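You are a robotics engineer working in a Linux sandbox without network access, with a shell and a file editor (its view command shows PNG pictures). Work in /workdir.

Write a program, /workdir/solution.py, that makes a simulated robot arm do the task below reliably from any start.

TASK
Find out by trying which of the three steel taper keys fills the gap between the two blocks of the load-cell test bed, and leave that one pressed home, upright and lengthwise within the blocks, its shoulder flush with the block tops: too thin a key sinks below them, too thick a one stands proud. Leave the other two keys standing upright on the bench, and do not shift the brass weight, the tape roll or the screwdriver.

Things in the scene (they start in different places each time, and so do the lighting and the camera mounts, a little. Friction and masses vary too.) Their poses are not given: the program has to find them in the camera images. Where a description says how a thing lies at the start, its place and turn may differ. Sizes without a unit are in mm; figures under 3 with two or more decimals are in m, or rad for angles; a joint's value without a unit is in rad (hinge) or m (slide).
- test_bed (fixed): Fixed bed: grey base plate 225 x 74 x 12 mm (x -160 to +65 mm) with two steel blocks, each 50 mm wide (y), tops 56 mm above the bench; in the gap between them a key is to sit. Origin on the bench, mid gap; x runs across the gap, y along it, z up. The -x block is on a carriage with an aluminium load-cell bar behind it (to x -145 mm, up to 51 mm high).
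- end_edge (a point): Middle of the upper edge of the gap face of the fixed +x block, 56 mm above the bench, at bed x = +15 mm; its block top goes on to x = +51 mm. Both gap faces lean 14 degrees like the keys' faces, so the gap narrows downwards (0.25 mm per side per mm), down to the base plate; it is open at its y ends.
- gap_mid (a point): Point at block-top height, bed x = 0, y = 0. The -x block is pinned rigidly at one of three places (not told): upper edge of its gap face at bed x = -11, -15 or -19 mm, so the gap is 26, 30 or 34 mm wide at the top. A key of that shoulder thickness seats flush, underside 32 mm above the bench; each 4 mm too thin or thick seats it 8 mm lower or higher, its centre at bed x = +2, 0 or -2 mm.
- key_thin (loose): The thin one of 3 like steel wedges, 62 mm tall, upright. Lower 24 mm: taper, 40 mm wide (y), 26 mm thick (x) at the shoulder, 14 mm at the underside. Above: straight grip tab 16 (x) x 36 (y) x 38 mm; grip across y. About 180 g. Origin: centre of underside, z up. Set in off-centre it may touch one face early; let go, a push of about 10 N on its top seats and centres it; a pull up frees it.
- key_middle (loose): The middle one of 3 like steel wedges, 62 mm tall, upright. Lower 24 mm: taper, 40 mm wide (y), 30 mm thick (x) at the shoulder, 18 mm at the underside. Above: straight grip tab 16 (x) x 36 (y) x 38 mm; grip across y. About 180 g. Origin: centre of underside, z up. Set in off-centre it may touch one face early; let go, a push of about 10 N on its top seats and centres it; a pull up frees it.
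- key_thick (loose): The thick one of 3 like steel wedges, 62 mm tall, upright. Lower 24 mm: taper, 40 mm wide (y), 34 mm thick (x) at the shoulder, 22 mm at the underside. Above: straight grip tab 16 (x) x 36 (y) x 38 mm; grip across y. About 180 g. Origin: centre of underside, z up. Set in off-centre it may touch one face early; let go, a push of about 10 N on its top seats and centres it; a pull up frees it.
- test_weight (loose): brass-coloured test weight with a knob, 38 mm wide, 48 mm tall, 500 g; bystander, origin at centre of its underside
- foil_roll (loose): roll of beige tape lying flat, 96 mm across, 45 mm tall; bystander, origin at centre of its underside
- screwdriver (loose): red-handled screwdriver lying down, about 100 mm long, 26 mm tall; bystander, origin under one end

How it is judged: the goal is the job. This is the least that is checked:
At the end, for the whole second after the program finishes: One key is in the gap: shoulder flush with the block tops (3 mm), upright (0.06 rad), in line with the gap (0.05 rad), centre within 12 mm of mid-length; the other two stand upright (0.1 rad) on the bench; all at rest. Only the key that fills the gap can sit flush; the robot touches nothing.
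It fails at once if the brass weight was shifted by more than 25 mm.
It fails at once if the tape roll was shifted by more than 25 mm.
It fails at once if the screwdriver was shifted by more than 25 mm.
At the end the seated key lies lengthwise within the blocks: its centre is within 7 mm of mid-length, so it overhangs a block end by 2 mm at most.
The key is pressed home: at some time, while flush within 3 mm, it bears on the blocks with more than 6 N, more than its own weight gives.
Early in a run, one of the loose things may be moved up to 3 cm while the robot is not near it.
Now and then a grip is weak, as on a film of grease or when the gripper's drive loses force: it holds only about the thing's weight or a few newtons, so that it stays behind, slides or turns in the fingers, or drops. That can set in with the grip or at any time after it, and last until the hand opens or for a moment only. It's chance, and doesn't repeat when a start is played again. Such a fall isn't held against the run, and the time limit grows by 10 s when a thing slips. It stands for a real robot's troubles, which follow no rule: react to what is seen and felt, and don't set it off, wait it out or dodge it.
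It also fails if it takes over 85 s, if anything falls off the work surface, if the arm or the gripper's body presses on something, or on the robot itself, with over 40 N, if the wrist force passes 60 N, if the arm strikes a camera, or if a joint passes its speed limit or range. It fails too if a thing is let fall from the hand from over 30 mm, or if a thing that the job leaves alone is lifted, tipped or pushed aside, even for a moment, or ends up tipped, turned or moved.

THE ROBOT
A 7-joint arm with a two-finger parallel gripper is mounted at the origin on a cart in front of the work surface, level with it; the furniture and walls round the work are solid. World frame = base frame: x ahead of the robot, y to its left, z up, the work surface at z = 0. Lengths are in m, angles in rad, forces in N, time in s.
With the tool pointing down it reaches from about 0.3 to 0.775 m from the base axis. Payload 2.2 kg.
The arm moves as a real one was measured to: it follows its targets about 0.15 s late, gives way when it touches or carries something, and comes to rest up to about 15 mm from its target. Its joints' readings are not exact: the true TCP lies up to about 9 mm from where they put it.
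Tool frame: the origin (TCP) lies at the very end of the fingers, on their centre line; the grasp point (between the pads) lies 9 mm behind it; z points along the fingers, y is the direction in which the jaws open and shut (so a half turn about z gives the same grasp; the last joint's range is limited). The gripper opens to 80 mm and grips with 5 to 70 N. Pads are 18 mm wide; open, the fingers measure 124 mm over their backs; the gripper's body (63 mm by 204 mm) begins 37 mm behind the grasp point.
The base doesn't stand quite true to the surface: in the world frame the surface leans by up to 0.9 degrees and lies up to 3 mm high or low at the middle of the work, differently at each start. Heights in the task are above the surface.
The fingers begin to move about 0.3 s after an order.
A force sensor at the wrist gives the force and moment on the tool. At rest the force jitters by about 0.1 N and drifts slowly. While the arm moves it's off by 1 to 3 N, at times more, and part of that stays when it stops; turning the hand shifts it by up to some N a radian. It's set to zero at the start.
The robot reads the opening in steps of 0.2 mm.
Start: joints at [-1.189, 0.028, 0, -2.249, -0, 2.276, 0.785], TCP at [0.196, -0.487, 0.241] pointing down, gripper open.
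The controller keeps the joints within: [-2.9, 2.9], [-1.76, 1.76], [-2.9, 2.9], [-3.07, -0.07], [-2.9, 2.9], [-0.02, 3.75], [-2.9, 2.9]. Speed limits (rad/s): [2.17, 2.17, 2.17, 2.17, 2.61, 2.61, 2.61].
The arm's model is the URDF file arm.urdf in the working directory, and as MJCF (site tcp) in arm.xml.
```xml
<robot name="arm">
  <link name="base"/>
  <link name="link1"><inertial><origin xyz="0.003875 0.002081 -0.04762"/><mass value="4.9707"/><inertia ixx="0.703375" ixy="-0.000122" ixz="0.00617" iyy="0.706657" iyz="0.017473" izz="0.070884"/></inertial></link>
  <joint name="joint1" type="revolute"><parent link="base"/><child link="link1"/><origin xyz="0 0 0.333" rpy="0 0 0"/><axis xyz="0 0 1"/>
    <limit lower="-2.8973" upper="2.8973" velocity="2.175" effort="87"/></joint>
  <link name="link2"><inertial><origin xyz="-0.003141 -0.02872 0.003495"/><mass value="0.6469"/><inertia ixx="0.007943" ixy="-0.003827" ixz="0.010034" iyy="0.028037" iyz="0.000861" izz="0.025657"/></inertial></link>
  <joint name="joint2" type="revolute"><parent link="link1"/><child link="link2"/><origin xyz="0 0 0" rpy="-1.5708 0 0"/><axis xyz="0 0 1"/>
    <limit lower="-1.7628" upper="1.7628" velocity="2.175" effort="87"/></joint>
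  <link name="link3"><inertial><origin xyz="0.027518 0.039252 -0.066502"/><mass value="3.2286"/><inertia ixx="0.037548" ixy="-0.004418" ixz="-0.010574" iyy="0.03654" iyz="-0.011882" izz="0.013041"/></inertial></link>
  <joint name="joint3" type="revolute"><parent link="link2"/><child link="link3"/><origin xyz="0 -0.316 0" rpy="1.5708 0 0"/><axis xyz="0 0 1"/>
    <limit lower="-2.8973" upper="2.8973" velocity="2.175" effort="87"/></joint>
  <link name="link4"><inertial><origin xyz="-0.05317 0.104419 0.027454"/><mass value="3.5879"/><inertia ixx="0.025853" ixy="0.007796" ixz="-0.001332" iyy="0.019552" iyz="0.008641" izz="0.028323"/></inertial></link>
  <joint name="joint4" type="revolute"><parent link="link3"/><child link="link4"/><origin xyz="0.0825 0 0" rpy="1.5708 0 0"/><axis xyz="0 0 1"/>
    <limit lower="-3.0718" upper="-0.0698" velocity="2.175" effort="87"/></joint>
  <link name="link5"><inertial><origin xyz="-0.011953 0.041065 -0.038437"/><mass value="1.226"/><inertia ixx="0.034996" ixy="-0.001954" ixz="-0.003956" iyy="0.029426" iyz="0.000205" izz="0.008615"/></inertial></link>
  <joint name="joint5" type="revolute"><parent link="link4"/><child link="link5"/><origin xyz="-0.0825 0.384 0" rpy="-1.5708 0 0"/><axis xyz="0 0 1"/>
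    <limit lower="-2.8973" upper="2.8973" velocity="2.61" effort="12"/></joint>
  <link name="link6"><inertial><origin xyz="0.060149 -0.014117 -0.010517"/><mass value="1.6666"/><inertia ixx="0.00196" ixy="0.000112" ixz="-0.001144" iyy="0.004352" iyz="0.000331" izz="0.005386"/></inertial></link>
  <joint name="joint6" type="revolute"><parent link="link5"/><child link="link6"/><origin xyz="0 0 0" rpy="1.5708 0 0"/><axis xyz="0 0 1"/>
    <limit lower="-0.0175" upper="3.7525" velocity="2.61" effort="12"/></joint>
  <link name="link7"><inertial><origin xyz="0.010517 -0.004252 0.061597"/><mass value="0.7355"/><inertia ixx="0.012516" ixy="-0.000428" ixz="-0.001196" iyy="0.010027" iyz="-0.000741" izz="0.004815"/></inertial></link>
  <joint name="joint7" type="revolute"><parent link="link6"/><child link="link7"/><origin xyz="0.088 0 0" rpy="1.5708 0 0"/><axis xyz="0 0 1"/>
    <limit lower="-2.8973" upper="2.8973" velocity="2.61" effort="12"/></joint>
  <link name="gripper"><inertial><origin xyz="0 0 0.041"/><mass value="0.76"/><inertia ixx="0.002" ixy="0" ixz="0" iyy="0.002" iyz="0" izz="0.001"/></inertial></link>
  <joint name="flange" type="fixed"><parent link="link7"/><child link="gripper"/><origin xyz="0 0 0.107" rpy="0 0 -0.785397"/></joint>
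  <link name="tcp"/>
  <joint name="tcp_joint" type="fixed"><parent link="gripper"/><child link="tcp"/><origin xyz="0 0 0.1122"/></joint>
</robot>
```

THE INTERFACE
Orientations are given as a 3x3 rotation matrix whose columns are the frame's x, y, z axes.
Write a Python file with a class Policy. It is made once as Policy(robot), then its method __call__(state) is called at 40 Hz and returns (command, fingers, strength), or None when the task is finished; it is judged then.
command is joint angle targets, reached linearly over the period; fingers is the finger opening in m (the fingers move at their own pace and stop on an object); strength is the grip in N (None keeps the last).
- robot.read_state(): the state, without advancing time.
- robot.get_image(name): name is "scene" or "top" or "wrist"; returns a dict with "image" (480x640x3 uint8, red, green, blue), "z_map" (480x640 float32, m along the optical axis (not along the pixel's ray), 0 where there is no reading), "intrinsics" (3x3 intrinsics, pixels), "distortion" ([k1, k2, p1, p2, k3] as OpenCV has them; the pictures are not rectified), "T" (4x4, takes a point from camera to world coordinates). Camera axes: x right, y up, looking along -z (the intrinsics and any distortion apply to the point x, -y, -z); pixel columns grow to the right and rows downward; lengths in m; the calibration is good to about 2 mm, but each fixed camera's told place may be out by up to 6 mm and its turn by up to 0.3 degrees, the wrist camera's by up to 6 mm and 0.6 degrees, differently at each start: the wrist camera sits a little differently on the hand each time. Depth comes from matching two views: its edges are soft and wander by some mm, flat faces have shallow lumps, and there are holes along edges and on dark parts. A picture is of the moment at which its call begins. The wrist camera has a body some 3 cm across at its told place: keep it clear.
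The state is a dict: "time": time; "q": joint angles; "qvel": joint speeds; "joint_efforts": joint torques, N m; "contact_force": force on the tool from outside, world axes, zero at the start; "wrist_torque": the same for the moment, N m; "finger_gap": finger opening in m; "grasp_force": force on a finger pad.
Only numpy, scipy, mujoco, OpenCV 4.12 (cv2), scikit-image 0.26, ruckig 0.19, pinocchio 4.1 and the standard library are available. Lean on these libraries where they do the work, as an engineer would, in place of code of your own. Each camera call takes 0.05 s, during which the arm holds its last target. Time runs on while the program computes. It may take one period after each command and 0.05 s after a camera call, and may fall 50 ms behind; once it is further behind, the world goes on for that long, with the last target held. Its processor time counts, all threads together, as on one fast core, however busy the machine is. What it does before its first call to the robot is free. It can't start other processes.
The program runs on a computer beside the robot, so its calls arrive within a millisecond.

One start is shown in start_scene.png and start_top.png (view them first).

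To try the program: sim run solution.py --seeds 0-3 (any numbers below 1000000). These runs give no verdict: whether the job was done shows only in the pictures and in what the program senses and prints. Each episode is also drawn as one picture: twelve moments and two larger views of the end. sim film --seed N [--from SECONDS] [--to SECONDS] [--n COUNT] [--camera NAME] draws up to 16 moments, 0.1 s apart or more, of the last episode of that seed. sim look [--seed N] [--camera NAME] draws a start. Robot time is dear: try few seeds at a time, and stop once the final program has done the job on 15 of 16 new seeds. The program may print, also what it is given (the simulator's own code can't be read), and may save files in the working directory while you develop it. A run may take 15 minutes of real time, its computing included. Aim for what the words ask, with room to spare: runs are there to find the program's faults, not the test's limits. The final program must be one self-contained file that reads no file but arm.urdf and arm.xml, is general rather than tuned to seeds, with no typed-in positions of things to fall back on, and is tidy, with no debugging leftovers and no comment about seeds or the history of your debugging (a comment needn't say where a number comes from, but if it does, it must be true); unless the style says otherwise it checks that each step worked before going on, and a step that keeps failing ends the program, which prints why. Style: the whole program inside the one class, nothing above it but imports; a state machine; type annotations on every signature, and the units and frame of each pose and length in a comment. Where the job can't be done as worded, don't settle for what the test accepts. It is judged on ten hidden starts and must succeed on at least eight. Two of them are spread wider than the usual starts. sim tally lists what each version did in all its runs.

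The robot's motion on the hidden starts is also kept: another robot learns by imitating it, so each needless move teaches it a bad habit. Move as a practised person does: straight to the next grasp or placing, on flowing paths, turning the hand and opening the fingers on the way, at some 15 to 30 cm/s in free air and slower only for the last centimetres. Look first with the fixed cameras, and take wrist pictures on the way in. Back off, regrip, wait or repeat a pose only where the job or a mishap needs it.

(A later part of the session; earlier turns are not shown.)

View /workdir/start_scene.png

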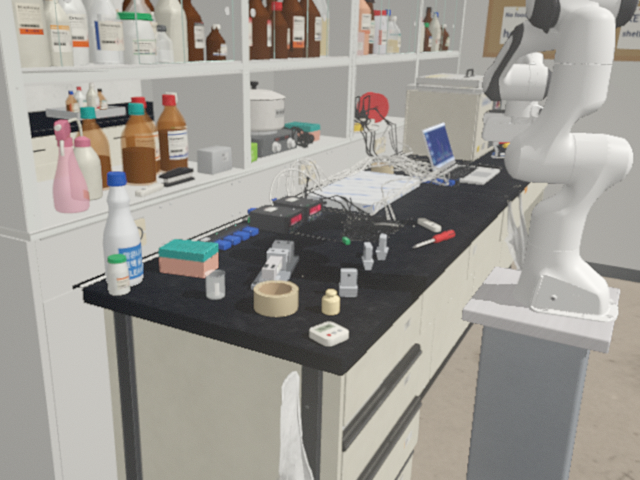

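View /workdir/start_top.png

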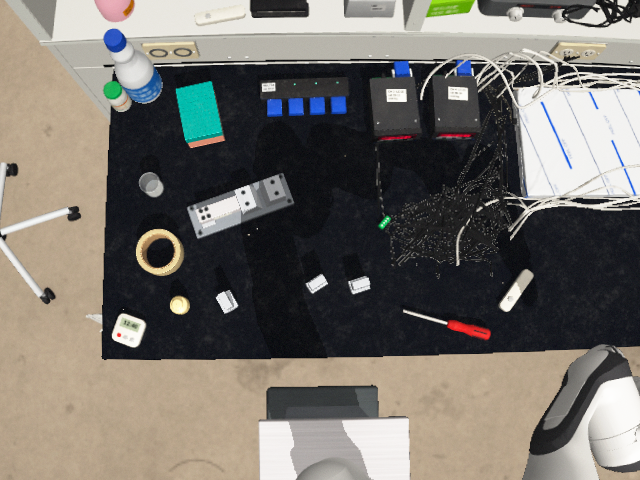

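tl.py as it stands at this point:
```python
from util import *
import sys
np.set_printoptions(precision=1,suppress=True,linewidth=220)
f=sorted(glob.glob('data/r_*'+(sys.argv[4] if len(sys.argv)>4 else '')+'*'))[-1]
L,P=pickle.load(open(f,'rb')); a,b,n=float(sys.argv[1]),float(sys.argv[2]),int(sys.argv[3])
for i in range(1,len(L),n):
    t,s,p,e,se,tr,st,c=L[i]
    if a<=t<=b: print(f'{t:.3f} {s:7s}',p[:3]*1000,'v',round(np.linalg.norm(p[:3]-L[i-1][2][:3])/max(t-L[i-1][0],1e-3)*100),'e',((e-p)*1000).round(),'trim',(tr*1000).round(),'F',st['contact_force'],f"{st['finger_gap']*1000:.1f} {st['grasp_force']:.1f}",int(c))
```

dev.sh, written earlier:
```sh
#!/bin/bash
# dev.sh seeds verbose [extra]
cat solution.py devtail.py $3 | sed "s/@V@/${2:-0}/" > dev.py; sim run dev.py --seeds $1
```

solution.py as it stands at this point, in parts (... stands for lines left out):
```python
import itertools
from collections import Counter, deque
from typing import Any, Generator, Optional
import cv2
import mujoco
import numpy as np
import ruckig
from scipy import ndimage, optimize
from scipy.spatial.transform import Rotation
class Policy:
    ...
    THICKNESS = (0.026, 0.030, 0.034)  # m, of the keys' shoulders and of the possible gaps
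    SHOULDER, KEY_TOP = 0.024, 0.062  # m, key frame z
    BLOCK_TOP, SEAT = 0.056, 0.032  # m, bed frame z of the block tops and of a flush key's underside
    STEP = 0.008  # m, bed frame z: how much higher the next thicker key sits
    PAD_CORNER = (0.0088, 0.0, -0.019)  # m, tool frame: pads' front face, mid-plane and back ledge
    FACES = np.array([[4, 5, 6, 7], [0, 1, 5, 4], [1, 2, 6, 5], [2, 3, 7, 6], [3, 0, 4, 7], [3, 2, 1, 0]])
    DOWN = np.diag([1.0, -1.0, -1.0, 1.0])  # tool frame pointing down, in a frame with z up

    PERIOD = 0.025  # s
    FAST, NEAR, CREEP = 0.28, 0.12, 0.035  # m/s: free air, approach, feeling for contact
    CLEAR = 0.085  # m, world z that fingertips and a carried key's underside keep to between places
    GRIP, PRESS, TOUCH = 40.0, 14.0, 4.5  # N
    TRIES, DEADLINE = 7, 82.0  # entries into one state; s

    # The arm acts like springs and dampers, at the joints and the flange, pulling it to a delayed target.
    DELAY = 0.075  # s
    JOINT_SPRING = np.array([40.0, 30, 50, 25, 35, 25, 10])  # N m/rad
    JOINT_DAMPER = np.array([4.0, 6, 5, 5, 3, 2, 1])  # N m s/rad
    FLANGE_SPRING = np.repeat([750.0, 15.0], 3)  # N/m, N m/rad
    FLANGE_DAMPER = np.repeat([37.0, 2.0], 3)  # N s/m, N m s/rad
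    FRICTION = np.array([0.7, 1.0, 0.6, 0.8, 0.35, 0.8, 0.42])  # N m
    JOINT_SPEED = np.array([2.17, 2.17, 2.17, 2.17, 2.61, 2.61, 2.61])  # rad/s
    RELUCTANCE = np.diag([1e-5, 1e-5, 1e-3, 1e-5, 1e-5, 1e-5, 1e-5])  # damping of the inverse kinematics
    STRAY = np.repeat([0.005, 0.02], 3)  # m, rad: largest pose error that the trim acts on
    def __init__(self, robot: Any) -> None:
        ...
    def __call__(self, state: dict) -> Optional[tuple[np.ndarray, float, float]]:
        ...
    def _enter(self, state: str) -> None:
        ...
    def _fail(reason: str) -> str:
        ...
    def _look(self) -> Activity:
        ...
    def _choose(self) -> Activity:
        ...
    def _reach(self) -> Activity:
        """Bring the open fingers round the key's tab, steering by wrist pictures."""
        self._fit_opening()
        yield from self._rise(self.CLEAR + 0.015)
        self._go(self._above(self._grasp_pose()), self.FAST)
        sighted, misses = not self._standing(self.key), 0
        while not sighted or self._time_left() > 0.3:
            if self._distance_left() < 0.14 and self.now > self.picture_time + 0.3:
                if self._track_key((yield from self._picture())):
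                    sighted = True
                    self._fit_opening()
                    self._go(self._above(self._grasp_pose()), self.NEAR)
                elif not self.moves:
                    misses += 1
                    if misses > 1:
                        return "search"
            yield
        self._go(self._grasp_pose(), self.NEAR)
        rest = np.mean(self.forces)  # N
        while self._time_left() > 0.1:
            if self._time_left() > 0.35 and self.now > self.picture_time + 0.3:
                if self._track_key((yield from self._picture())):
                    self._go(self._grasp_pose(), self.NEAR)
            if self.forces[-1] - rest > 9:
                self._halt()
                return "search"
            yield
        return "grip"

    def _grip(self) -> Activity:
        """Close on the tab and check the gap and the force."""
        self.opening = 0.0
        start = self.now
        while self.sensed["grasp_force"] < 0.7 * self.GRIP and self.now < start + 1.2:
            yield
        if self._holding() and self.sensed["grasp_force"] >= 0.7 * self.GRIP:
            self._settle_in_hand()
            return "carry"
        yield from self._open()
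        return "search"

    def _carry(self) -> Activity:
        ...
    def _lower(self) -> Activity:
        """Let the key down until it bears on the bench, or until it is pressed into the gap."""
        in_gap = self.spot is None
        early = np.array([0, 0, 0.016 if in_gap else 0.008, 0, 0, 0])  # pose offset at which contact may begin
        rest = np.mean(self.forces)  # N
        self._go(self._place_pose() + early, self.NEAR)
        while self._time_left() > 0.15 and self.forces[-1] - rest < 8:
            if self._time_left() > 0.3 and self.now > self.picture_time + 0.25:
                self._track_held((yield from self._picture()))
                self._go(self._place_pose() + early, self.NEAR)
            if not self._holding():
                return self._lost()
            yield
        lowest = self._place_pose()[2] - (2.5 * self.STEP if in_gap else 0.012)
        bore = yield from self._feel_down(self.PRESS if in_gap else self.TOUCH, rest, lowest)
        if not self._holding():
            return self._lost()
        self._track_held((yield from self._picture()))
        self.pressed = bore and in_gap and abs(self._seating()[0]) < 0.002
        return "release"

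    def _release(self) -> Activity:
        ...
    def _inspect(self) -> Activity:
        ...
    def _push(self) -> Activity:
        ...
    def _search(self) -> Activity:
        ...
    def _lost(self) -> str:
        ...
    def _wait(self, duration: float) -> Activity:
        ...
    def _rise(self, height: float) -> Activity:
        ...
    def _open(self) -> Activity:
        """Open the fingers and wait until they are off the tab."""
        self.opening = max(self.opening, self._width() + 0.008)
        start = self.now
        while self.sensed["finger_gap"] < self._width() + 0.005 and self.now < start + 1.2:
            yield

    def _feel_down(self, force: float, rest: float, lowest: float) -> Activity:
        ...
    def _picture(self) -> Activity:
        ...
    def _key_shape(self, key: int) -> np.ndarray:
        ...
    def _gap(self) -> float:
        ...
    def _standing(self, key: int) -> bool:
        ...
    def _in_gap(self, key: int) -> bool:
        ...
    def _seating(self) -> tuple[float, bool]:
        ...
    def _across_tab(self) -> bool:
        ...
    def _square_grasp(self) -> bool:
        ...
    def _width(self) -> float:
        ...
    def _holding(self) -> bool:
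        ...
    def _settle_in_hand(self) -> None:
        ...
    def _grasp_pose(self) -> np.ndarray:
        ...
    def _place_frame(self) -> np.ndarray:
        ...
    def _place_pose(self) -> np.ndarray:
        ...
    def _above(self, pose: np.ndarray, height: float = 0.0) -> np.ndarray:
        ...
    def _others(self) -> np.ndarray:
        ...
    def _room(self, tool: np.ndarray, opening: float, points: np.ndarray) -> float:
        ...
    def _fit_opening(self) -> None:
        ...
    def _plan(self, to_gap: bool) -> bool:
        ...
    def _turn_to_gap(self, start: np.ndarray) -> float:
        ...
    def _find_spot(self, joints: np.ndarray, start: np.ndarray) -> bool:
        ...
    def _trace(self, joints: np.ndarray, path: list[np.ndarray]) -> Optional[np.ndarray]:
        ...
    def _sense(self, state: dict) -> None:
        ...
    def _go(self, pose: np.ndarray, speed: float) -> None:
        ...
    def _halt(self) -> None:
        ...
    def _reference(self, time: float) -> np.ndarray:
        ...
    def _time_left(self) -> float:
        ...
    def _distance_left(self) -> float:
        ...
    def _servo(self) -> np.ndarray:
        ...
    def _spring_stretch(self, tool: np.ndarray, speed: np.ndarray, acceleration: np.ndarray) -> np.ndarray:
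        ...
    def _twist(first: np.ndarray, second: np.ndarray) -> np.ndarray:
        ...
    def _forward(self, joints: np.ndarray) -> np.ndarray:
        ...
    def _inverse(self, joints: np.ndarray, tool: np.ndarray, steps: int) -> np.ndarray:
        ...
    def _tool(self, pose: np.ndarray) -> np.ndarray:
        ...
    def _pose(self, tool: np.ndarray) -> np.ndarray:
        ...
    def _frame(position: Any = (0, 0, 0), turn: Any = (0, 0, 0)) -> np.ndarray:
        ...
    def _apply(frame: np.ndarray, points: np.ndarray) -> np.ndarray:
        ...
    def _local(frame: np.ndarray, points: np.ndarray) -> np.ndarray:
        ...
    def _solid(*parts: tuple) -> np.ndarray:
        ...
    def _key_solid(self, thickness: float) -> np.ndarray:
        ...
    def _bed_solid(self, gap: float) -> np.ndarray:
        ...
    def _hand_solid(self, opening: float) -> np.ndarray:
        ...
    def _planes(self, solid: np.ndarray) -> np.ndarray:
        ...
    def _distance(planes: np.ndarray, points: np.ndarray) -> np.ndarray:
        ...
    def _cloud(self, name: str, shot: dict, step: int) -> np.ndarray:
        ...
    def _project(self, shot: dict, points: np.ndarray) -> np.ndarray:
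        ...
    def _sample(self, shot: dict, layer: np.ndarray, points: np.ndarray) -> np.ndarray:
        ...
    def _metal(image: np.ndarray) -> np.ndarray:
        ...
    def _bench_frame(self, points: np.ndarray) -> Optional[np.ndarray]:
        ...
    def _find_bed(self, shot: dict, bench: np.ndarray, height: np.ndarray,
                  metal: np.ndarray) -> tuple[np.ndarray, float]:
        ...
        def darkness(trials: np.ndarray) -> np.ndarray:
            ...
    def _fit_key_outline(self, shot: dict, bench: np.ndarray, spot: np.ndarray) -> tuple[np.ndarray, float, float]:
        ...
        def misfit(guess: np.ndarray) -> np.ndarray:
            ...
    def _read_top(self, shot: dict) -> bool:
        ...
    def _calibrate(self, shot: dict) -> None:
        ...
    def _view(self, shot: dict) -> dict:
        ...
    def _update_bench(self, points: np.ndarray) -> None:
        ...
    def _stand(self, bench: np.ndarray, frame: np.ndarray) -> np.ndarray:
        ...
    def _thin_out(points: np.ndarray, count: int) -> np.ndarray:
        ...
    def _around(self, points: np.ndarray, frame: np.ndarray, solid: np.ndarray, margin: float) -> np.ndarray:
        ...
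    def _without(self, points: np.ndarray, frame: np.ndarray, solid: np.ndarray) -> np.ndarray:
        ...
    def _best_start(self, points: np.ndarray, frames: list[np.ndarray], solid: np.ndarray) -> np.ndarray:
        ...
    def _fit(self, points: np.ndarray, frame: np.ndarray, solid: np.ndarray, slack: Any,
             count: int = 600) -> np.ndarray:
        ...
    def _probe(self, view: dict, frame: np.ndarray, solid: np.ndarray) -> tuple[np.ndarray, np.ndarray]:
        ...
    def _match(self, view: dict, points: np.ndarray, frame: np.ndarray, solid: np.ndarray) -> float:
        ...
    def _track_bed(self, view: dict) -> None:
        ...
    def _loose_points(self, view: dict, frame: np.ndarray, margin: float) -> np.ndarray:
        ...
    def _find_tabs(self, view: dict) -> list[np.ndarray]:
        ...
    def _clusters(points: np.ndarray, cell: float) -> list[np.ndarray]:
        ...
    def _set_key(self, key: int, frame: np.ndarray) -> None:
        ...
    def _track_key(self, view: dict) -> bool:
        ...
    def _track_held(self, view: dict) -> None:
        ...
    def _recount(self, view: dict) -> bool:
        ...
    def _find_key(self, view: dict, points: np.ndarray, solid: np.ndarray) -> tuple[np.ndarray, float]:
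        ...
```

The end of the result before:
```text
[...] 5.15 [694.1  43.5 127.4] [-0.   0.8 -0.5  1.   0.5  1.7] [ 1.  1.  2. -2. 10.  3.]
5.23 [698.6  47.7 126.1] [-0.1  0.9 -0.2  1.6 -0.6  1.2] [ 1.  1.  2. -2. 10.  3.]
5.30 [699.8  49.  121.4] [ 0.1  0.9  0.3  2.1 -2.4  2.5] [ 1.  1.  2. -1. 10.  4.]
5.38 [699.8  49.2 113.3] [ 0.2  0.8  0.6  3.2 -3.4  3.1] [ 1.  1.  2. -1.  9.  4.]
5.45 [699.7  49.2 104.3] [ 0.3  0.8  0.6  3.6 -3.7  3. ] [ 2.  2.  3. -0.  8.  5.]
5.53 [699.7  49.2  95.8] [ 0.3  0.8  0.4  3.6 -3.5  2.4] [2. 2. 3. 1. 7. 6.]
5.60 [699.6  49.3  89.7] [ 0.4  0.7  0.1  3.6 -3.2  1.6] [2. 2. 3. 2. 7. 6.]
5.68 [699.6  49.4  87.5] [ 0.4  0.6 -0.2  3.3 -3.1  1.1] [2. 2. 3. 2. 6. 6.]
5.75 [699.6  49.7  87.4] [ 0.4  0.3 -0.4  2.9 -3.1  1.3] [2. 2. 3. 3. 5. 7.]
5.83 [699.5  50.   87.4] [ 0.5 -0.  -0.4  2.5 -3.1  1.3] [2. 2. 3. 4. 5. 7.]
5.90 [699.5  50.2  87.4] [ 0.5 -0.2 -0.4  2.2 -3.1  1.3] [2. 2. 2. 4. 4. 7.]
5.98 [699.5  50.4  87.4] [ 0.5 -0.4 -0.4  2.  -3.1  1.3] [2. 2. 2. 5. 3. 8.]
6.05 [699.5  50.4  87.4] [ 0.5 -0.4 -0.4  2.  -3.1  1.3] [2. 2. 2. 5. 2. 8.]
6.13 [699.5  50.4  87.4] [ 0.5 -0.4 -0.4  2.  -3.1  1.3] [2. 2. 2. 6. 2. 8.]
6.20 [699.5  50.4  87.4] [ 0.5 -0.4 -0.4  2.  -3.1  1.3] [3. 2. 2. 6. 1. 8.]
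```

```bash
cd /workdir; python - <<'E'
s=open('solution.py').read()
def R(a,b,n=1):
    global s
    assert s.count(a)>=1,a
    s=s.replace(a,b) if n==0 else s.replace(a,b,n)
R("40.0, 14.0, 4.5","40.0, 12.0, 4.5")
R('''        rest = np.mean(self.forces)  # N
        while self._time_left() > 0.1:
            if self._time_left() > 0.35 and self.now > self.picture_time + 0.3:
                if self._track_key((yield from self._picture())):
                    self._go(self._grasp_pose(), self.NEAR)
''','''        rest = np.mean(self.forces)  # N
        while self._time_left() > 0:
            if self._time_left() > 0.45 and self.now > self.picture_time + 0.25:
                if self._track_key((yield from self._picture())):
                    self._go(self._grasp_pose(), self.NEAR)
            elif self._time_left() < 0.25:
                self.opening = 0.0  # the fingers start late, as the hand arrives
''')
R('''        """Close on the tab and check the gap and the force."""
        self.opening = 0.0
''','''        """Wait for the fingers to close on the tab, and check the gap and the force."""
        self.opening = 0.0
''')
R("self.now < start + 1.2:\n            yield\n        if self._holding()","self.now < start + 1.0:\n            yield\n        if self._holding()")
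R("while self._time_left() > 0.15 and self.forces[-1] - rest < 8:\n            if self._time_left() > 0.3 and","while self._time_left() > 0.2 and self.forces[-1] - rest < 8:\n            if self._time_left() > 0.35 and")
open('solution.py','w').write(s)
E
./dev.sh 2-5 1; python tl.py 0 19 3
```

```text
seed 2: ran (10.07 s, 0.34 s of it while the program computed)
  peaks (forces smoothed over 0.04 s; joint_speed as a share of its limit): {'wrist_N': 15.08, 'joint_speed': 0.64}
  printed:
    id 1799214977128989086
    0.47 -> choose pose [ 195.6 -487.1  239.2] [-1.189  0.004  0.   ] err [-0. -0.  0. -0. -0.  0.] F [ 0.1 -0.1 -0. ] gap 80.5 gf 0.0
      guess ((1, 0, 2), 2) mount [-4.2  1.4  0.3]
    0.49 -> reach pose [ 195.6 -487.1  239.2] [-1.189  0.004  0.   ] err [-0. -0.  0. -0. -0. -0.] F [ 0.  -0.1  0. ] gap 80.5 gf 0.0
       3.04 key True 1.00 [ 0.4 -4.2  0.3] [-0. -0. 18.]
       3.37 key True 1.00 [ 0.9 -0.1  0.1] [ 0. -0.  8.]
       3.67 key True 1.00 [ 0.4 -0.3  0.2] [  0.   0. -16.]
    4.17 -> grip pose [561.9 149.1  49. ] [ 0.225 -0.019 -0.002] err [-0.3  0.1  0.7  4.1  1.3  1.1] F [-0.8  0.7 -0.3] gap 58.0 gf 0.0
    4.49 -> carry pose [561.8 149.1  48.8] [ 0.225 -0.018 -0.002] err [-0.4  0.   0.5  4.2  1.6  1.1] F [-0.2  0.9  1.7] gap 35.8 gf 40.0
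       5.02 held 1.00 [  0.3   0.  -42.3] [ 0.  0. -0.] 40.0 
       5.37 held 1.00 [  0.3   0.  -42.4] [ 0.  0. -0.] 40.0 
       5.72 held 1.00 [  0.3   0.  -42.4] [ 0. -1. -0.] 40.0 
       5.99 bed 0.93 [5.4 5.6 0.1] [-0.  0. 16.]
       6.04 held 1.00 [  0.3  -0.  -42.4] [ 0.  0. -0.] 40.0 
    6.09 -> lower pose [662.2 -63.6 130.5] [ 1.144 -0.002 -0.023] err [ -18.9   40.5   -0.2 -155.2    0.7    0.5] F [-1.5 -1.3 -1. ] gap 35.8 gf 40.0
       6.29 bed 0.98 [ 0.6 -1.5  0.1] [ 0.  1. -5.]
       6.34 held 1.00 [  0.2   0.  -42.5] [ 0.  1. -0.] 40.0 
       7.42 bed 0.95 [ 0.8 -3.4  0.1] [  1.   0. -15.]
       7.47 held 1.00 [  0.3   0.  -42.4] [ 0.  2. -0.] 40.0 seat 0.1
    7.47 -> release pose [ 680.1 -103.7   79.4] [ 1.295  0.001 -0.025] err [ 0.6  0.5 13.5  0.8  1.8 -1.2] F [-6.3  1.8 14.4] gap 35.8 gf 40.0
    7.87 -> inspect pose [ 680.3 -103.7   79.8] [ 1.295  0.001 -0.025] err [  0.2  -0.  -59.6   0.   -0.1  -0.7] F [-1.1  0.7  0.1] gap 42.0 gf 0.0
       8.49 bed 0.96 [0.8 3.6 0.1] [ 0. -1. 16.]
       8.54 key True 0.98 [-0.5  1.1 -0.1] [ 2. -2. -7.]
       SEAT [1.6 0.9 0.1] [ 0.  1. -7.] True
    Key pressed home; its shoulder is +0.1 mm from the block tops.
    8.77 -> done pose [ 680.9 -104.1  139.4] [ 1.295  0.002 -0.026] err [ 0.8 -0.4  0.1 -0.5  1.  -1. ] F [-0.5  0.3 -0.1] gap 58.0 gf 0.0
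seed 3: ran (9.16 s, 0.36 s of it while the program computed)
  peaks (forces smoothed over 0.04 s; joint_speed as a share of its limit): {'wrist_N': 15.2, 'joint_speed': 0.35}
  printed:
    id 1799214977151786245
    0.48 -> choose pose [ 195.6 -487.1  239.2] [-1.189  0.004  0.   ] err [-0.  0. -0.  0.  0. -0.] F [0.  0.  0.1] gap 80.5 gf 0.0
      guess ((2, 1, 0), 0) mount [ 1.1  1.  -2.9]
    0.51 -> reach pose [ 195.6 -487.1  239.2] [-1.189  0.004  0.   ] err [-0.  0.  0.  0.  0. -0.] F [-0.  -0.1  0. ] gap 80.5 gf 0.0
       2.68 bed 0.98 [-1.3  5.7 -0. ] [-0.  1. 11.]
       2.73 key False -9.00 [ 0. -0. -0.] [0. 0. 0.]
       3.03 bed 0.98 [ 0.1  2.2 -0.1] [-0.  1. -6.]
       3.08 key True 1.00 [ 1.7 -7.2 -0.1] [ 0. -0.  8.]
       3.33 bed 0.99 [-0.   0.2  0.1] [-1. -0.  2.]
       3.38 key True 1.00 [-0.1  0.1 -0.1] [-0.  0.  1.]
    3.91 -> grip pose [577.4  31.5  47.7] [-1.568  0.002  0.035] err [-0.2 -0.2  0.9  1.8  1.9 -0.9] F [ 0.1  0.3 -0.6] gap 58.0 gf 0.0
    4.23 -> carry pose [577.2  31.4  47.3] [-1.566  0.001  0.035] err [-0.4 -0.2  0.5  3.8  0.8 -1.5] F [0.3 0.  0. ] gap 35.8 gf 40.0
       4.76 held 1.00 [ -0.9  -0.  -42.9] [   4.   -0. 3142.] 40.0 
       5.06 bed 0.97 [-0.1  0.4 -0.1] [ 0. -0. -0.]
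       5.11 held 1.00 [ -0.8   0.  -42.9] [  11.   -0. 3142.] 29.8 
    5.23 -> lower pose [522.5  -6.3 127.7] [-1.533 -0.005  0.032] err [ 28.5  20.4   0.7 -32.6  -9.7  -3.7] F [-0.7 -2.8 -1.1] gap 35.8 gf 29.8
       5.36 bed 0.97 [-0.6 -1.9 -0. ] [-0.  0.  0.]
       5.41 held 1.00 [ -0.9  -0.  -42.9] [   7.   -0. 3142.] 29.8 
       6.51 bed 0.90 [-1.3 -1.   0. ] [ 0. -0. -5.]
       6.56 held 1.00 [ -1.2  -0.  -38.8] [  11.   -0. 3142.] 40.0 seat -0.2
    6.56 -> release pose [491.8 -26.   72.9] [-1.501  0.003  0.036] err [-0.4  0.3  7.5 -1.   1.4  0.7] F [-8.2  0.2 13. ] gap 35.8 gf 40.0
    6.96 -> inspect pose [492.  -26.   73.1] [-1.502  0.003  0.036] err [  0.3  -0.  -59.7  -0.   -0.1   0.7] F [0.1 0.1 0.2] gap 42.0 gf 0.0
       7.58 bed 0.92 [0.6 1.3 0. ] [0. 0. 0.]
       7.63 key True 1.00 [-0.7 -0.2  0.2] [ 6. -2.  3.]
       SEAT [-0.7  0.6 -0.2] [ 5. -0.  7.] True
    Key pressed home; its shoulder is -0.2 mm from the block tops.
    7.86 -> done pose [493.1 -25.6 132.2] [-1.5    0.005  0.034] err [ 1.3  0.4 -0.6  1.3  2.  -2. ] F [-0.2 -0.3 -0.2] gap 58.0 gf 0.0
seed 4: ran (9.9 s, 0.35 s of it while the program computed)
  peaks (forces smoothed over 0.04 s; joint_speed as a share of its limit): {'wrist_N': 13.41, 'joint_speed': 0.73}
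  printed:
    id 1799214976889535740
    0.47 -> choose pose [ 195.6 -487.1  239.2] [-1.189  0.004  0.   ] err [-0. -0. -0. -0.  0. -0.] F [-0. -0.  0.] gap 80.5 gf 0.0
      guess ((0, 1, 2), 1) mount [1.  0.8 4.8]
    0.50 -> reach pose [ 195.6 -487.1  239.2] [-1.189  0.004  0.   ] err [-0. -0. -0. -0. -0. -0.] F [0.  0.  0.1] gap 80.5 gf 0.0
       2.98 key False -9.00 [0. 0. 0.] [0. 0. 0.]
       3.30 key True 1.00 [12.  -0.4  0.4] [-0. -0. 23.]
       3.60 key True 1.00 [0.7 0.1 0.3] [ 0.  0. 18.]
    4.15 -> grip pose [490.5 169.3  51.1] [-0.06  -0.004  0.003] err [-0.8  0.7  0.8 -7.3  2.2  2.8] F [ 0.6 -0.8 -0.5] gap 58.0 gf 0.0
    4.47 -> carry pose [490.5 168.8  50.8] [-0.057 -0.004  0.001] err [-0.8  0.2  0.5 -4.4  2.   0.9] F [ 1. -0.  0.] gap 35.8 gf 40.0
       4.97 held 1.00 [ -0.2   0.  -42.3] [0. 3. 0.] 40.0 
       5.33 held 1.00 [ -0.3   0.  -42.3] [ 0. -0.  0.] 40.0 
       5.62 bed 0.99 [-3.  14.7  0.4] [ 1. -0. 19.]
       5.67 held 1.00 [ -0.2   0.  -42.3] [ 0.  2. -0.] 40.0 
    5.92 -> lower pose [625.9  98.2 131.6] [ 1.07  -0.003 -0.009] err [ -35.    14.3   -1.6 -222.    -8.4   -1.7] F [ 1.  -1.5 -2.7] gap 35.8 gf 40.0
       5.95 bed 1.00 [2.3 0.5 0.3] [ 1. -1.  3.]
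       6.00 held 1.00 [ -0.2  -0.  -42.3] [ 0.  2. -0.] 40.0 
       7.25 bed 0.95 [ 1.6 -1.6  0.4] [  0.  -1. -18.]
       7.30 held 1.00 [ -0.2  -0.  -42.3] [ 0.  1. -0.] 40.0 seat 0.5
    7.30 -> release pose [660.7  81.6  82.9] [ 1.298  0.013 -0.011] err [ 0.  -0.3 13.8  2.9  3.7 -0.8] F [-2.   0.4 13.6] gap 35.8 gf 40.0
    7.70 -> inspect pose [660.9  81.6  83.3] [ 1.299  0.014 -0.012] err [  0.2   0.  -59.6   1.8   0.8  -1.1] F [ 1.8  0.7 -0.1] gap 42.0 gf 0.0
       8.32 bed 0.96 [0.4 1.1 0.4] [ 1. -1. 19.]
       8.38 key True 0.99 [-0.6 -1.5 -0.5] [ 6.  1. 15.]
       SEAT [ 1.  -2.3  0.2] [ 6.  0. 16.] True
    Key pressed home; its shoulder is +0.2 mm from the block tops.
    8.60 -> done pose [661.3  81.  142.9] [ 1.297  0.016 -0.013] err [ 0.6 -0.6  0.  -0.2  2.7 -2.5] F [1.8 0.3 0. ] gap 58.0 gf 0.0
seed 5: ran (9.97 s, 0.39 s of it while the program computed)
  peaks (forces smoothed over 0.04 s; joint_speed as a share of its limit): {'wrist_N': 15.68, 'joint_speed': 0.62}
  printed:
    id 1799214976943188947
    0.52 -> choose pose [ 195.6 -487.1  239.2] [-1.189  0.004  0.   ] err [-0. -0.  0. -0. -0. -0.] F [ 0.   0.1 -0. ] gap 80.5 gf 0.0
      guess ((1, 0, 2), 2) mount [4.3 2.1 2.4]
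    0.54 -> reach pose [ 195.6 -487.1  239.2] [-1.189  0.004  0.   ] err [ 0. -0. -0. -0. -0. -0.] F [-0.1 -0.   0. ] gap 80.5 gf 0.0
       2.67 key True 1.00 [-6.4  0.   0.1] [ 1.  0. -1.]
       2.99 key True 1.00 [-0.3 -0.8  0.1] [-0.  0.  1.]
       3.29 key True 1.00 [-0.3 -0.8  0.2] [ 0. -0. 15.]
    3.79 -> grip pose [455.2  69.7  47.4] [-0.423 -0.01   0.016] err [ 0.  -0.3  1.3 -5.   0.6  1.8] F [ 0.1 -0.9 -0.7] gap 58.0 gf 0.0
    4.12 -> carry pose [454.8  70.   46.9] [-0.422 -0.009  0.015] err [-0.3 -0.   0.7 -4.2  1.3  1.4] F [-0.7 -1.   0.4] gap 35.8 gf 40.0
       4.64 held 1.00 [ -0.7   0.  -42.7] [   2.    0. 3142.] 40.0 
       4.99 held 1.00 [ -0.7   0.  -42.8] [   2.    0. 3142.] 40.0 
       5.34 held 1.00 [ -0.7   0.  -42.8] [   7.    0. 3142.] 40.0 
       5.62 bed 1.00 [-0.3  8.   0.1] [-0. -2.  2.]
       5.67 held 1.00 [ -0.7   0.  -42.8] [   6.    0. 3142.] 40.0 
    5.92 -> lower pose [616.4 161.  131.6] [ 1.201 -0.007 -0.016] err [ -24.9  -11.4   -0.9 -218.1   -3.7    1.1] F [-0.8 -1.2 -0.7] gap 35.8 gf 40.0
       5.94 bed 1.00 [ 0.8 -0.3  0.2] [ 1. -1.  5.]
       5.99 held 1.00 [ -0.7   0.  -42.9] [   3.    0. 3142.] 40.0 
       7.32 bed 0.94 [ 3.  -0.2  0.1] [-1. -0.  8.]
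       7.37 held 1.00 [ -0.6   0.  -42.8] [   5.    0. 3142.] 40.0 seat 0.1
    7.37 -> release pose [641.1 172.1  81.7] [ 1.428 -0.006 -0.021] err [ 0.4  0.3 15.6  3.2  0.4 -1.4] F [-3.5 -4.3 15. ] gap 35.8 gf 40.0
    7.77 -> inspect pose [641.7 172.3  82.5] [ 1.429 -0.006 -0.022] err [  0.6   0.2 -59.2   0.8  -0.6  -1.4] F [ 0.2 -1.4  0.1] gap 42.0 gf 0.0
       8.39 bed 0.96 [-1.1  0.6  0.2] [ 0. -0. -3.]
       8.44 key True 0.98 [ 0.7 -1.   0.1] [ 2. -1. -6.]
       SEAT [-1.7 -1.   0. ] [ 4.  1. -7.] True
    Key pressed home; its shoulder is +0.0 mm from the block tops.
    8.67 -> done pose [642.6 172.2 141.9] [ 1.429 -0.005 -0.021] err [ 1.5  0.1  0.1  0.4  1.  -0.7] F [ 0.6 -1.3  0.2] gap 58.0 gf 0.0
seed 2 drawn, picture: /workdir/pics/film_21_2.png
seed 3 drawn, picture: /workdir/pics/film_21_3.png
seed 4 drawn, picture: /workdir/pics/film_21_4.png
seed 5 drawn, picture: /workdir/pics/film_21_5.png
4 run
0.483 choose  [ 195.6 -487.1  239.2] v 0 e [ 0. -0.  0. -0. -0.  0.] trim [ 0.  0. -0. -0.  0.  0.] F [0.  0.  0.1] 80.5 0.0 0
0.558 reach   [ 195.6 -487.1  239.2] v 0 e [ 0. -0.  0.  0. -0.  0.] trim [ 0.  0.  0. -0. -0.  0.] F [-0.  -0.1  0.2] 80.5 0.0 0
0.633 reach   [ 195.5 -487.   238.9] v 1 e [ 0. -0.  0. -0. -1. -0.] trim [ 0. -0.  0. -0. -0.  0.] F [-0.  -0.5  0.4] 80.5 0.0 0
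0.708 reach   [ 196.1 -485.6  237.6] v 4 e [ 1.  0.  1. -2. -3.  0.] trim [ 0. -0.  0. -0. -1.  0.] F [-0.6 -0.7  0.1] 80.5 0.0 0
0.783 reach   [ 199.5 -481.7  234.9] v 10 e [ 1.  1.  3. -4. -3.  0.] trim [ 0.  0.  1. -1. -1.  0.] F [-1.4 -1.1 -0.9] 80.3 0.0 0
0.858 reach   [ 206.2 -473.6  231.5] v 17 e [ 0.  1.  4. -5. -3.  0.] trim [ 0.  0.  2. -2. -2.  0.] F [-0.4  0.3 -0.3] 76.0 0.0 0
0.933 reach   [ 215.9 -461.3  227.9] v 24 e [-0.  2.  4. -5. -3.  0.] trim [ 0.  1.  2. -3. -3.  0.] F [-1.  -1.3  0. ] 69.2 0.0 0
1.008 reach   [ 227.8 -445.7  224.5] v 28 e [-1.  2.  4. -4. -3.  1.] trim [ 0.  1.  3. -4. -3.  0.] F [-0.4  0.2 -0.8] 61.9 0.0 0
1.083 reach   [ 240.2 -428.7  221.4] v 28 e [-1.  1.  2. -2. -2.  1.] trim [-0.  1.  4. -5. -4.  1.] F [ 0.6 -1.2 -2.1] 58.7 0.0 0
1.158 reach   [ 252.4 -411.4  218.5] v 28 e [-1.  1.  1. -1. -1.  1.] trim [-0.  2.  4. -5. -4.  1.] F [ 0.7  0.8 -0.5] 58.1 0.0 0
1.233 reach   [ 264.1 -394.   215.4] v 28 e [-1. -0. -0. -0. -0.  1.] trim [-1.  2.  4. -5. -4.  1.] F [-0.7  0.6  0.6] 58.0 0.0 0
1.308 reach   [ 275.7 -376.8  211.9] v 28 e [-0. -1. -1.  1.  0.  1.] trim [-1.  2.  4. -5. -4.  1.] F [ 0.3 -0.4  0.2] 58.0 0.0 0
1.383 reach   [ 287.2 -359.7  207.9] v 28 e [ 0. -1. -1.  1.  1.  1.] trim [-1.  1.  4. -5. -4.  1.] F [-0.9 -0.4  1.1] 58.0 0.0 0
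1.458 reach   [ 298.8 -343.   203.5] v 28 e [ 1. -1. -1.  1.  2.  1.] trim [-1.  1.  3. -5. -4.  2.] F [ 1.5 -0.2  0.1] 58.0 0.0 0
1.533 reach   [ 310.7 -326.4  199. ] v 28 e [ 1. -1. -1.  1.  2.  1.] trim [-0.  1.  3. -5. -3.  2.] F [-0.6 -1.6 -0.4] 58.0 0.0 0
1.608 reach   [ 322.6 -309.9  194.5] v 28 e [ 1. -1. -1.  1.  2.  1.] trim [-0.  0.  3. -4. -3.  2.] F [-0.8 -0.9  1.8] 58.0 0.0 0
1.683 reach   [ 334.7 -293.5  190.2] v 28 e [ 1. -1. -1.  1.  3.  0.] trim [ 0.  0.  3. -4. -2.  2.] F [1.6 0.1 0.8] 58.0 0.0 0
1.758 reach   [ 347.  -277.1  185.7] v 28 e [ 1. -1. -1.  1.  2.  0.] trim [ 0.  0.  3. -4. -2.  2.] F [ 0.4 -1.   1.1] 58.0 0.0 0
1.833 reach   [ 359.4 -260.8  181.1] v 28 e [ 1. -0. -1.  0.  2.  0.] trim [ 0. -0.  2. -4. -1.  2.] F [-0.1 -2.2  0.4] 58.0 0.0 0
1.908 reach   [ 371.7 -244.4  176.4] v 28 e [ 0. -0. -0. -0.  2.  0.] trim [ 1. -0.  2. -4. -1.  2.] F [ 0.6 -1.4 -1. ] 58.0 0.0 0
1.983 reach   [ 383.6 -227.8  171.5] v 28 e [ 1. -0.  0. -0.  2.  1.] trim [ 1. -0.  2. -4. -0.  2.] F [ 0.7 -0.5  0. ] 58.0 0.0 0
2.058 reach   [ 395.9 -211.3  167.1] v 28 e [ 0. -0.  1. -0.  1.  1.] trim [ 1. -0.  3. -4. -0.  3.] F [-1.9  0.   0.4] 58.0 0.0 0
2.133 reach   [ 408.2 -194.8  162.9] v 28 e [ 0.  0.  0. -1.  1.  1.] trim [ 1. -0.  3. -4.  0.  3.] F [-0.6 -0.9  0.8] 58.0 0.0 0
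2.208 reach   [ 420.6 -178.3  158.8] v 28 e [-0.  0.  0. -1.  1.  1.] trim [ 1. -0.  3. -4.  0.  3.] F [ 0.1 -0.4 -0.2] 58.0 0.0 0
2.283 reach   [ 432.8 -161.7  154.7] v 28 e [-0.  0.  0. -1.  1.  1.] trim [ 1. -0.  3. -4.  1.  3.] F [1.4 0.1 0. ] 58.0 0.0 0
2.358 reach   [ 444.9 -145.1  150.5] v 28 e [-0.  0. -0. -1.  1.  1.] trim [ 1. -0.  3. -4.  1.  3.] F [ 0.5  0.8 -0.5] 58.0 0.0 0
2.433 reach   [ 457.  -128.4  146.1] v 28 e [-0.  0. -0. -1.  0.  1.] trim [ 1. -0.  3. -5.  1.  3.] F [-0.2 -1.   1.7] 58.0 0.0 0
2.508 reach   [ 469.  -111.7  141.8] v 28 e [-0. -0. -0. -0.  0.  1.] trim [ 1. -0.  3. -5.  1.  3.] F [-0.9 -0.7 -0.3] 58.0 0.0 0
2.583 reach   [481.  -95.  137.4] v 28 e [-0. -0.  0. -0. -0.  1.] trim [ 1. -0.  3. -5.  1.  4.] F [ 0.6 -0.7 -1.8] 58.0 0.0 0
2.658 reach   [492.9 -78.3 133.1] v 28 e [ 0. -0.  0. -0. -0.  1.] trim [ 1. -0.  3. -5.  1.  4.] F [ 1.4  0.2 -2.1] 58.0 0.0 0
2.783 reach   [513.7 -50.1 126. ] v 30 e [-0. -1. -0.  1. -1. -0.] trim [ 1. -0.  3. -5.  1.  4.] F [ 0.4 -1.2 -0.1] 58.0 0.0 0
2.858 reach   [525.7 -33.6 121.5] v 27 e [-0. -1.  0. -0. -1. -2.] trim [ 1. -0.  3. -5.  0.  4.] F [ 0.3 -0.9 -0.2] 58.0 0.0 0
2.933 reach   [537.7 -17.5 117. ] v 27 e [-0. -0.  0.  0. -1. -4.] trim [ 0. -1.  3. -5.  0.  3.] F [-0.5 -0.4 -0.8] 58.0 0.0 0
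3.008 reach   [549.2  -1.8 112.9] v 26 e [-0.  0.  0.  1. -1. -4.] trim [ 0. -0.  3. -5.  0.  2.] F [-0.4  0.2 -0.4] 58.0 0.0 0
3.133 reach   [564.1  19.  107.7] v 17 e [-0. -0.  0.  1. -2. -3.] trim [ 0. -0.  3. -4. -1.  1.] F [ 0.3  1.4 -0.5] 58.0 0.0 0
3.208 reach   [569.4  26.3 105.9] v 10 e [-0. -0.  0.  0. -2. -3.] trim [ 0. -0.  3. -4. -1.  0.] F [ 0.9  0.1 -0.2] 58.0 0.0 0
3.283 reach   [572.8  29.9 104.4] v 6 e [ 0. -0.  0.  0. -3.  0.] trim [ 0. -0.  3. -4. -2. -0.] F [1.1 0.3 0.2] 58.0 0.0 0
3.408 reach   [576.8  31.4  96.6] v 10 e [ 0.  0.  1.  2. -4.  4.] trim [ 1. -0.  3. -3. -3.  1.] F [0.4 0.2 1.1] 58.0 0.0 0
3.483 reach   [576.9  31.4  88. ] v 12 e [ 1.  0.  1.  3. -4.  5.] trim [ 1. -0.  3. -3. -4.  2.] F [-0.1  0.5  0.4] 58.0 0.0 0
3.558 reach   [576.7  31.5  79.3] v 12 e [ 1.  0.  1.  3. -4.  4.] trim [ 1. -0.  4. -2. -5.  3.] F [-0.7  0.4  0.3] 58.0 0.0 0
3.633 reach   [576.9  31.5  70.7] v 11 e [ 1.  0.  0.  3. -4.  3.] trim [ 1. -0.  4. -1. -6.  4.] F [ 0.5 -0.4 -0.3] 58.0 0.0 0
3.708 reach   [577.2  31.5  62.1] v 11 e [ 0.  0. -0.  2. -3.  2.] trim [ 1. -0.  4. -1. -6.  4.] F [ 0.4  0.2 -0.1] 58.0 0.0 0
3.783 reach   [577.4  31.5  54.2] v 10 e [ 0.  0. -1.  0. -3.  1.] trim [ 1. -0.  4. -1. -7.  5.] F [ 0.6 -0.3 -0.3] 58.0 0.0 0
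3.858 reach   [577.5  31.5  49.1] v 5 e [ 0.  0. -1. -1. -2.  1.] trim [ 1. -0.  3. -1. -8.  5.] F [-0.2  0.3 -1.4] 58.0 0.0 0
3.933 grip    [577.2  31.5  47.4] v 1 e [ 0.  0. -1. -2. -2.  1.] trim [ 1. -0.  3. -1. -8.  5.] F [-0.   0.1 -0.4] 58.0 0.0 0
4.008 grip    [577.2  31.4  47.3] v 0 e [ 0.  0. -0. -2. -2.  2.] trim [ 1. -0.  3. -2. -8.  6.] F [ 0.2 -0.3  0.2] 55.9 0.0 0
4.083 grip    [577.2  31.4  47.3] v 0 e [ 0.  0. -0. -3. -1.  2.] trim [ 1. -0.  3. -3. -9.  6.] F [ 0.1 -0.   0.2] 49.5 0.0 0
4.158 grip    [577.2  31.4  47.3] v 0 e [ 0.  0. -0. -3. -1.  2.] trim [ 1. -0.  3. -3. -9.  6.] F [ 0.2 -0.2  0.1] 42.3 0.0 0
4.233 carry   [577.2  31.4  47.3] v 0 e [ 0.  0. -0. -4. -1.  1.] trim [ 2. -0.  3. -4. -9.  7.] F [0.3 0.  0. ] 35.8 40.0 0
4.308 carry   [577.2  31.4  47.3] v 0 e [ 0.  0. -0. -4. -1.  1.] trim [ 2.  0.  3. -5. -9.  7.] F [ 0.  -0.1  0.5] 35.8 40.0 0
4.383 carry   [577.2  31.4  47.4] v 0 e [ 0.  0. -0. -4. -1.  1.] trim [ 2.  0.  3. -6. -9.  7.] F [-0.4 -0.2 -2. ] 35.8 40.0 0
4.458 carry   [577.8  31.5  49. ] v 4 e [-0.  0.  1. -4. -1. -1.] trim [  2.   0.   3.  -7. -10.   7.] F [-0.4 -0.1 -2.7] 35.8 40.0 0
4.533 carry   [578.8  31.6  54.8] v 10 e [-1.  0.  3. -5. -1. -2.] trim [  1.   0.   3.  -8. -10.   7.] F [-0.6  0.5 -4. ] 35.8 40.0 0
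4.608 carry   [579.8  31.7  65.9] v 17 e [-2. -0.  4. -5. -0. -3.] trim [  1.   0.   4.  -9. -10.   6.] F [ 0.3  0.1 -3.1] 35.8 40.0 0
4.683 carry   [580.5  31.8  80.8] v 21 e [-3. -0.  4. -5.  0. -3.] trim [  0.   0.   5. -10. -10.   6.] F [ 0.6 -0.3 -1.9] 35.8 40.0 0
4.808 carry   [580.7  31.8 107.3] v 20 e [-3. -0.  2. -5.  1. -2.] trim [ -1.   0.   6. -12. -10.   5.] F [ 0.5  0.3 -2. ] 35.8 40.0 0
4.883 carry   [578.6  31.2 119.1] v 14 e [-3. -1.  1. -3.  2. -1.] trim [ -1.  -0.   7. -13.  -9.   5.] F [ 1.5  2.1 -0.9] 35.8 40.0 0
4.958 carry   [572.5  27.9 125.5] v 13 e [-2. -2. -0.  4.  5. -1.] trim [ -2.  -0.   7. -13.  -8.   4.] F [ 1.5  0.7 -0.9] 35.8 30.2 0
5.033 carry   [561.7  21.7 127.6] v 19 e [ 0. -2. -1.  8.  5.  3.] trim [ -2.  -1.   7. -11.  -7.   5.] F [ 1.7  1.  -2.5] 35.8 29.8 0
5.158 carry   [537.3   4.8 127.8] v 26 e [ 2. -0. -1.  8.  7.  5.] trim [-1. -1.  6. -8. -5.  6.] F [ 0.8 -1.  -1.8] 35.8 29.8 0
5.233 lower   [522.5  -6.3 127.7] v 23 e [ 2.  1. -1.  7.  8.  5.] trim [-1. -1.  6. -6. -3.  7.] F [-0.7 -2.8 -1.1] 35.8 29.8 0
5.308 lower   [509.9 -15.7 127.4] v 20 e [ 2.  1. -0.  4. 10.  4.] trim [-0. -1.  6. -5. -1.  8.] F [ 0.3 -1.5 -2.5] 35.8 29.8 0
5.433 lower   [496.6 -25.4 124.5] v 10 e [ 1.  1.  1. -1.  8.  3.] trim [ 0. -0.  6. -5.  2. 10.] F [-0.6 -0.6  0.9] 35.8 29.8 0
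5.508 lower   [493.8 -27.3 118.5] v 10 e [ 1.  1.  1. -2.  7.  2.] trim [ 0. -0.  6. -5.  4. 10.] F [-0.5 -1.  -2. ] 35.8 29.8 0
5.583 lower   [492.6 -27.2 110.9] v 10 e [ 1.  1.  0. -3.  6.  1.] trim [ 0.  0.  7. -6.  5. 10.] F [ 0.4  0.  -1.8] 35.8 29.8 0
5.658 lower   [491.7 -27.1 103.5] v 10 e [ 1.  1. -1. -3.  4. -1.] trim [ 1.  0.  6. -6.  6. 10.] F [-0.7 -0.2 -1.8] 35.8 29.8 0
5.733 lower   [491.6 -27.   97.7] v 7 e [ 1.  1. -2.  0.  3. -1.] trim [ 1.  1.  6. -7.  7. 10.] F [-0.3 -0.2 -1.6] 35.8 29.8 0
5.808 lower   [491.4 -27.   93.8] v 5 e [ 1.  1. -2.  3.  2. -2.] trim [ 1.  1.  6. -6.  7. 10.] F [-0.1 -0.2 -2. ] 35.8 29.8 0
5.883 lower   [491.2 -27.   90.7] v 4 e [ 1.  1. -2.  5.  1. -2.] trim [ 1.  1.  5. -5.  8.  9.] F [-0.6  0.7 -1.7] 35.8 29.8 0
5.958 lower   [490.9 -27.   87.5] v 4 e [ 1.  1. -1.  6.  0. -2.] trim [ 1.  1.  5. -4.  8.  9.] F [ 0.3 -0.1 -1.7] 35.8 29.8 0
6.033 lower   [490.7 -27.   84.3] v 4 e [ 2.  1. -1.  7. -0. -1.] trim [ 2.  1.  5. -2.  8.  9.] F [-0.4 -0.2 -1.7] 35.8 29.8 0
6.108 lower   [490.7 -26.9  81.3] v 4 e [ 1.  1. -0.  7. -0. -1.] trim [ 2.  1.  5. -1.  8.  8.] F [ 0.1  0.2 -1.1] 35.8 29.8 0
6.183 lower   [491.  -26.5  78.5] v 4 e [ 1.  0.  0.  6. -1. -1.] trim [2. 1. 5. 1. 8. 8.] F [ 0.2  0.1 -1.2] 35.8 29.8 0
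6.258 lower   [491.6 -26.   76.4] v 2 e [ 1. -0. -0.  3. -1. -1.] trim [2. 1. 5. 1. 7. 8.] F [-2.1  0.4  2.6] 35.8 29.8 1
6.333 lower   [491.6 -26.   75.1] v 2 e [ 1. -0. -2.  2. -1.  0.] trim [2. 1. 5. 1. 7. 8.] F [-2.1 -0.3  2.4] 35.8 29.8 1
6.408 lower   [491.6 -26.   73.9] v 2 e [ 1. -0. -3.  1. -1.  0.] trim [2. 1. 5. 1. 7. 8.] F [-1.2  0.2  2.8] 35.8 29.8 1
6.483 lower   [491.8 -26.   72.9] v 0 e [ 0. -0. -7.  1. -1. -1.] trim [2. 1. 5. 1. 7. 8.] F [-8.3  0.2 12.4] 35.8 40.0 1
6.608 release [491.7 -26.   72.9] v 0 e [ 0. -0.  0.  0. -0.  0.] trim [2. 1. 5. 1. 7. 8.] F [-7.4  0.3 12.4] 35.8 40.0 0
6.683 release [491.8 -26.   73. ] v 0 e [-0. -0. -0. -0.  0. -0.] trim [2. 1. 5. 1. 7. 8.] F [-3.8  0.2  2.9] 35.8 40.0 0
6.758 release [491.8 -26.   73. ] v 0 e [-0. -0. -0.  0.  0. -0.] trim [2. 1. 5. 1. 7. 8.] F [-3.6  0.3  2.8] 35.8 40.0 0
6.833 release [491.8 -26.   73. ] v 0 e [-0.  0. -0. -0.  0. -0.] trim [2. 1. 5. 1. 7. 8.] F [-3.8  0.2  3. ] 35.8 40.0 0
6.908 release [491.9 -26.   73.1] v 0 e [-0.  0. -0.  0.  0. -0.] trim [2. 1. 5. 1. 7. 8.] F [ 0.5 -0.3  0.5] 37.9 0.0 0
6.983 inspect [492.1 -26.   73.2] v 0 e [-0.  0. -0.  0.  0. -1.] trim [2. 1. 5. 1. 7. 8.] F [ 0.1  0.1 -0.1] 44.2 0.0 0
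7.058 inspect [492.1 -26.   73.2] v 0 e [-0.  0. -0.  0.  0. -1.] trim [2. 1. 5. 1. 7. 7.] F [ 0.  -0.1  0. ] 51.5 0.0 0
7.133 inspect [492.6 -26.   74.2] v 3 e [-1.  0. -0.  0.  0. -3.] trim [2. 1. 5. 1. 8. 7.] F [ 0.5 -0.1 -2. ] 56.6 0.0 0
7.208 inspect [493.5 -26.1  78.8] v 8 e [-2.  0. -1. -0.  0. -5.] trim [2. 1. 4. 1. 8. 6.] F [ 0.1  0.2 -1.8] 57.7 0.0 0
7.283 inspect [494.2 -26.   87.8] v 14 e [-2.  0. -1. -0.  0. -5.] trim [1. 1. 4. 1. 8. 5.] F [ 0.6 -0.6 -1.3] 58.0 0.0 0
7.358 inspect [494.7 -25.9  99.9] v 17 e [-3. -0. -0. -1. -0. -4.] trim [1. 1. 4. 1. 8. 4.] F [-0.  -0.3 -0.5] 58.0 0.0 0
7.433 inspect [494.7 -25.8 112.6] v 16 e [-3. -0. -0. -1. -1. -2.] trim [-0.  1.  4.  1.  7.  4.] F [ 0.6 -0.  -0.5] 58.0 0.0 0
7.508 inspect [494.3 -25.7 123.3] v 13 e [-3. -0.  0. -1. -1. -0.] trim [-1.  1.  4.  1.  7.  3.] F [ 1.1 -0.1  0.4] 58.0 0.0 0
7.633 inspect [493.7 -25.6 131.9] v 5 e [-2. -0.  0. -1. -2.  1.] trim [-1.  1.  4.  0.  7.  4.] F [0.2 0.2 0.3] 58.0 0.0 0
7.708 inspect [493.8 -25.6 132.8] v 0 e [-2. -0.  0. -1. -2.  0.] trim [-2.  1.  4.  0.  6.  4.] F [ 0.2 -0.1  0.2] 58.0 0.0 0
7.783 inspect [493.5 -25.6 132.6] v 1 e [-2. -0.  0. -1. -2.  1.] trim [-2.  1.  4. -0.  6.  4.] F [-0.  -0.3 -0.4] 58.0 0.0 0
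7.858 done    [493.1 -25.6 132.2] v 1 e [-1. -0.  1. -1. -2.  2.] trim [-3.  1.  4. -0.  5.  4.] F [-0.2 -0.3 -0.2] 58.0 0.0 0
```

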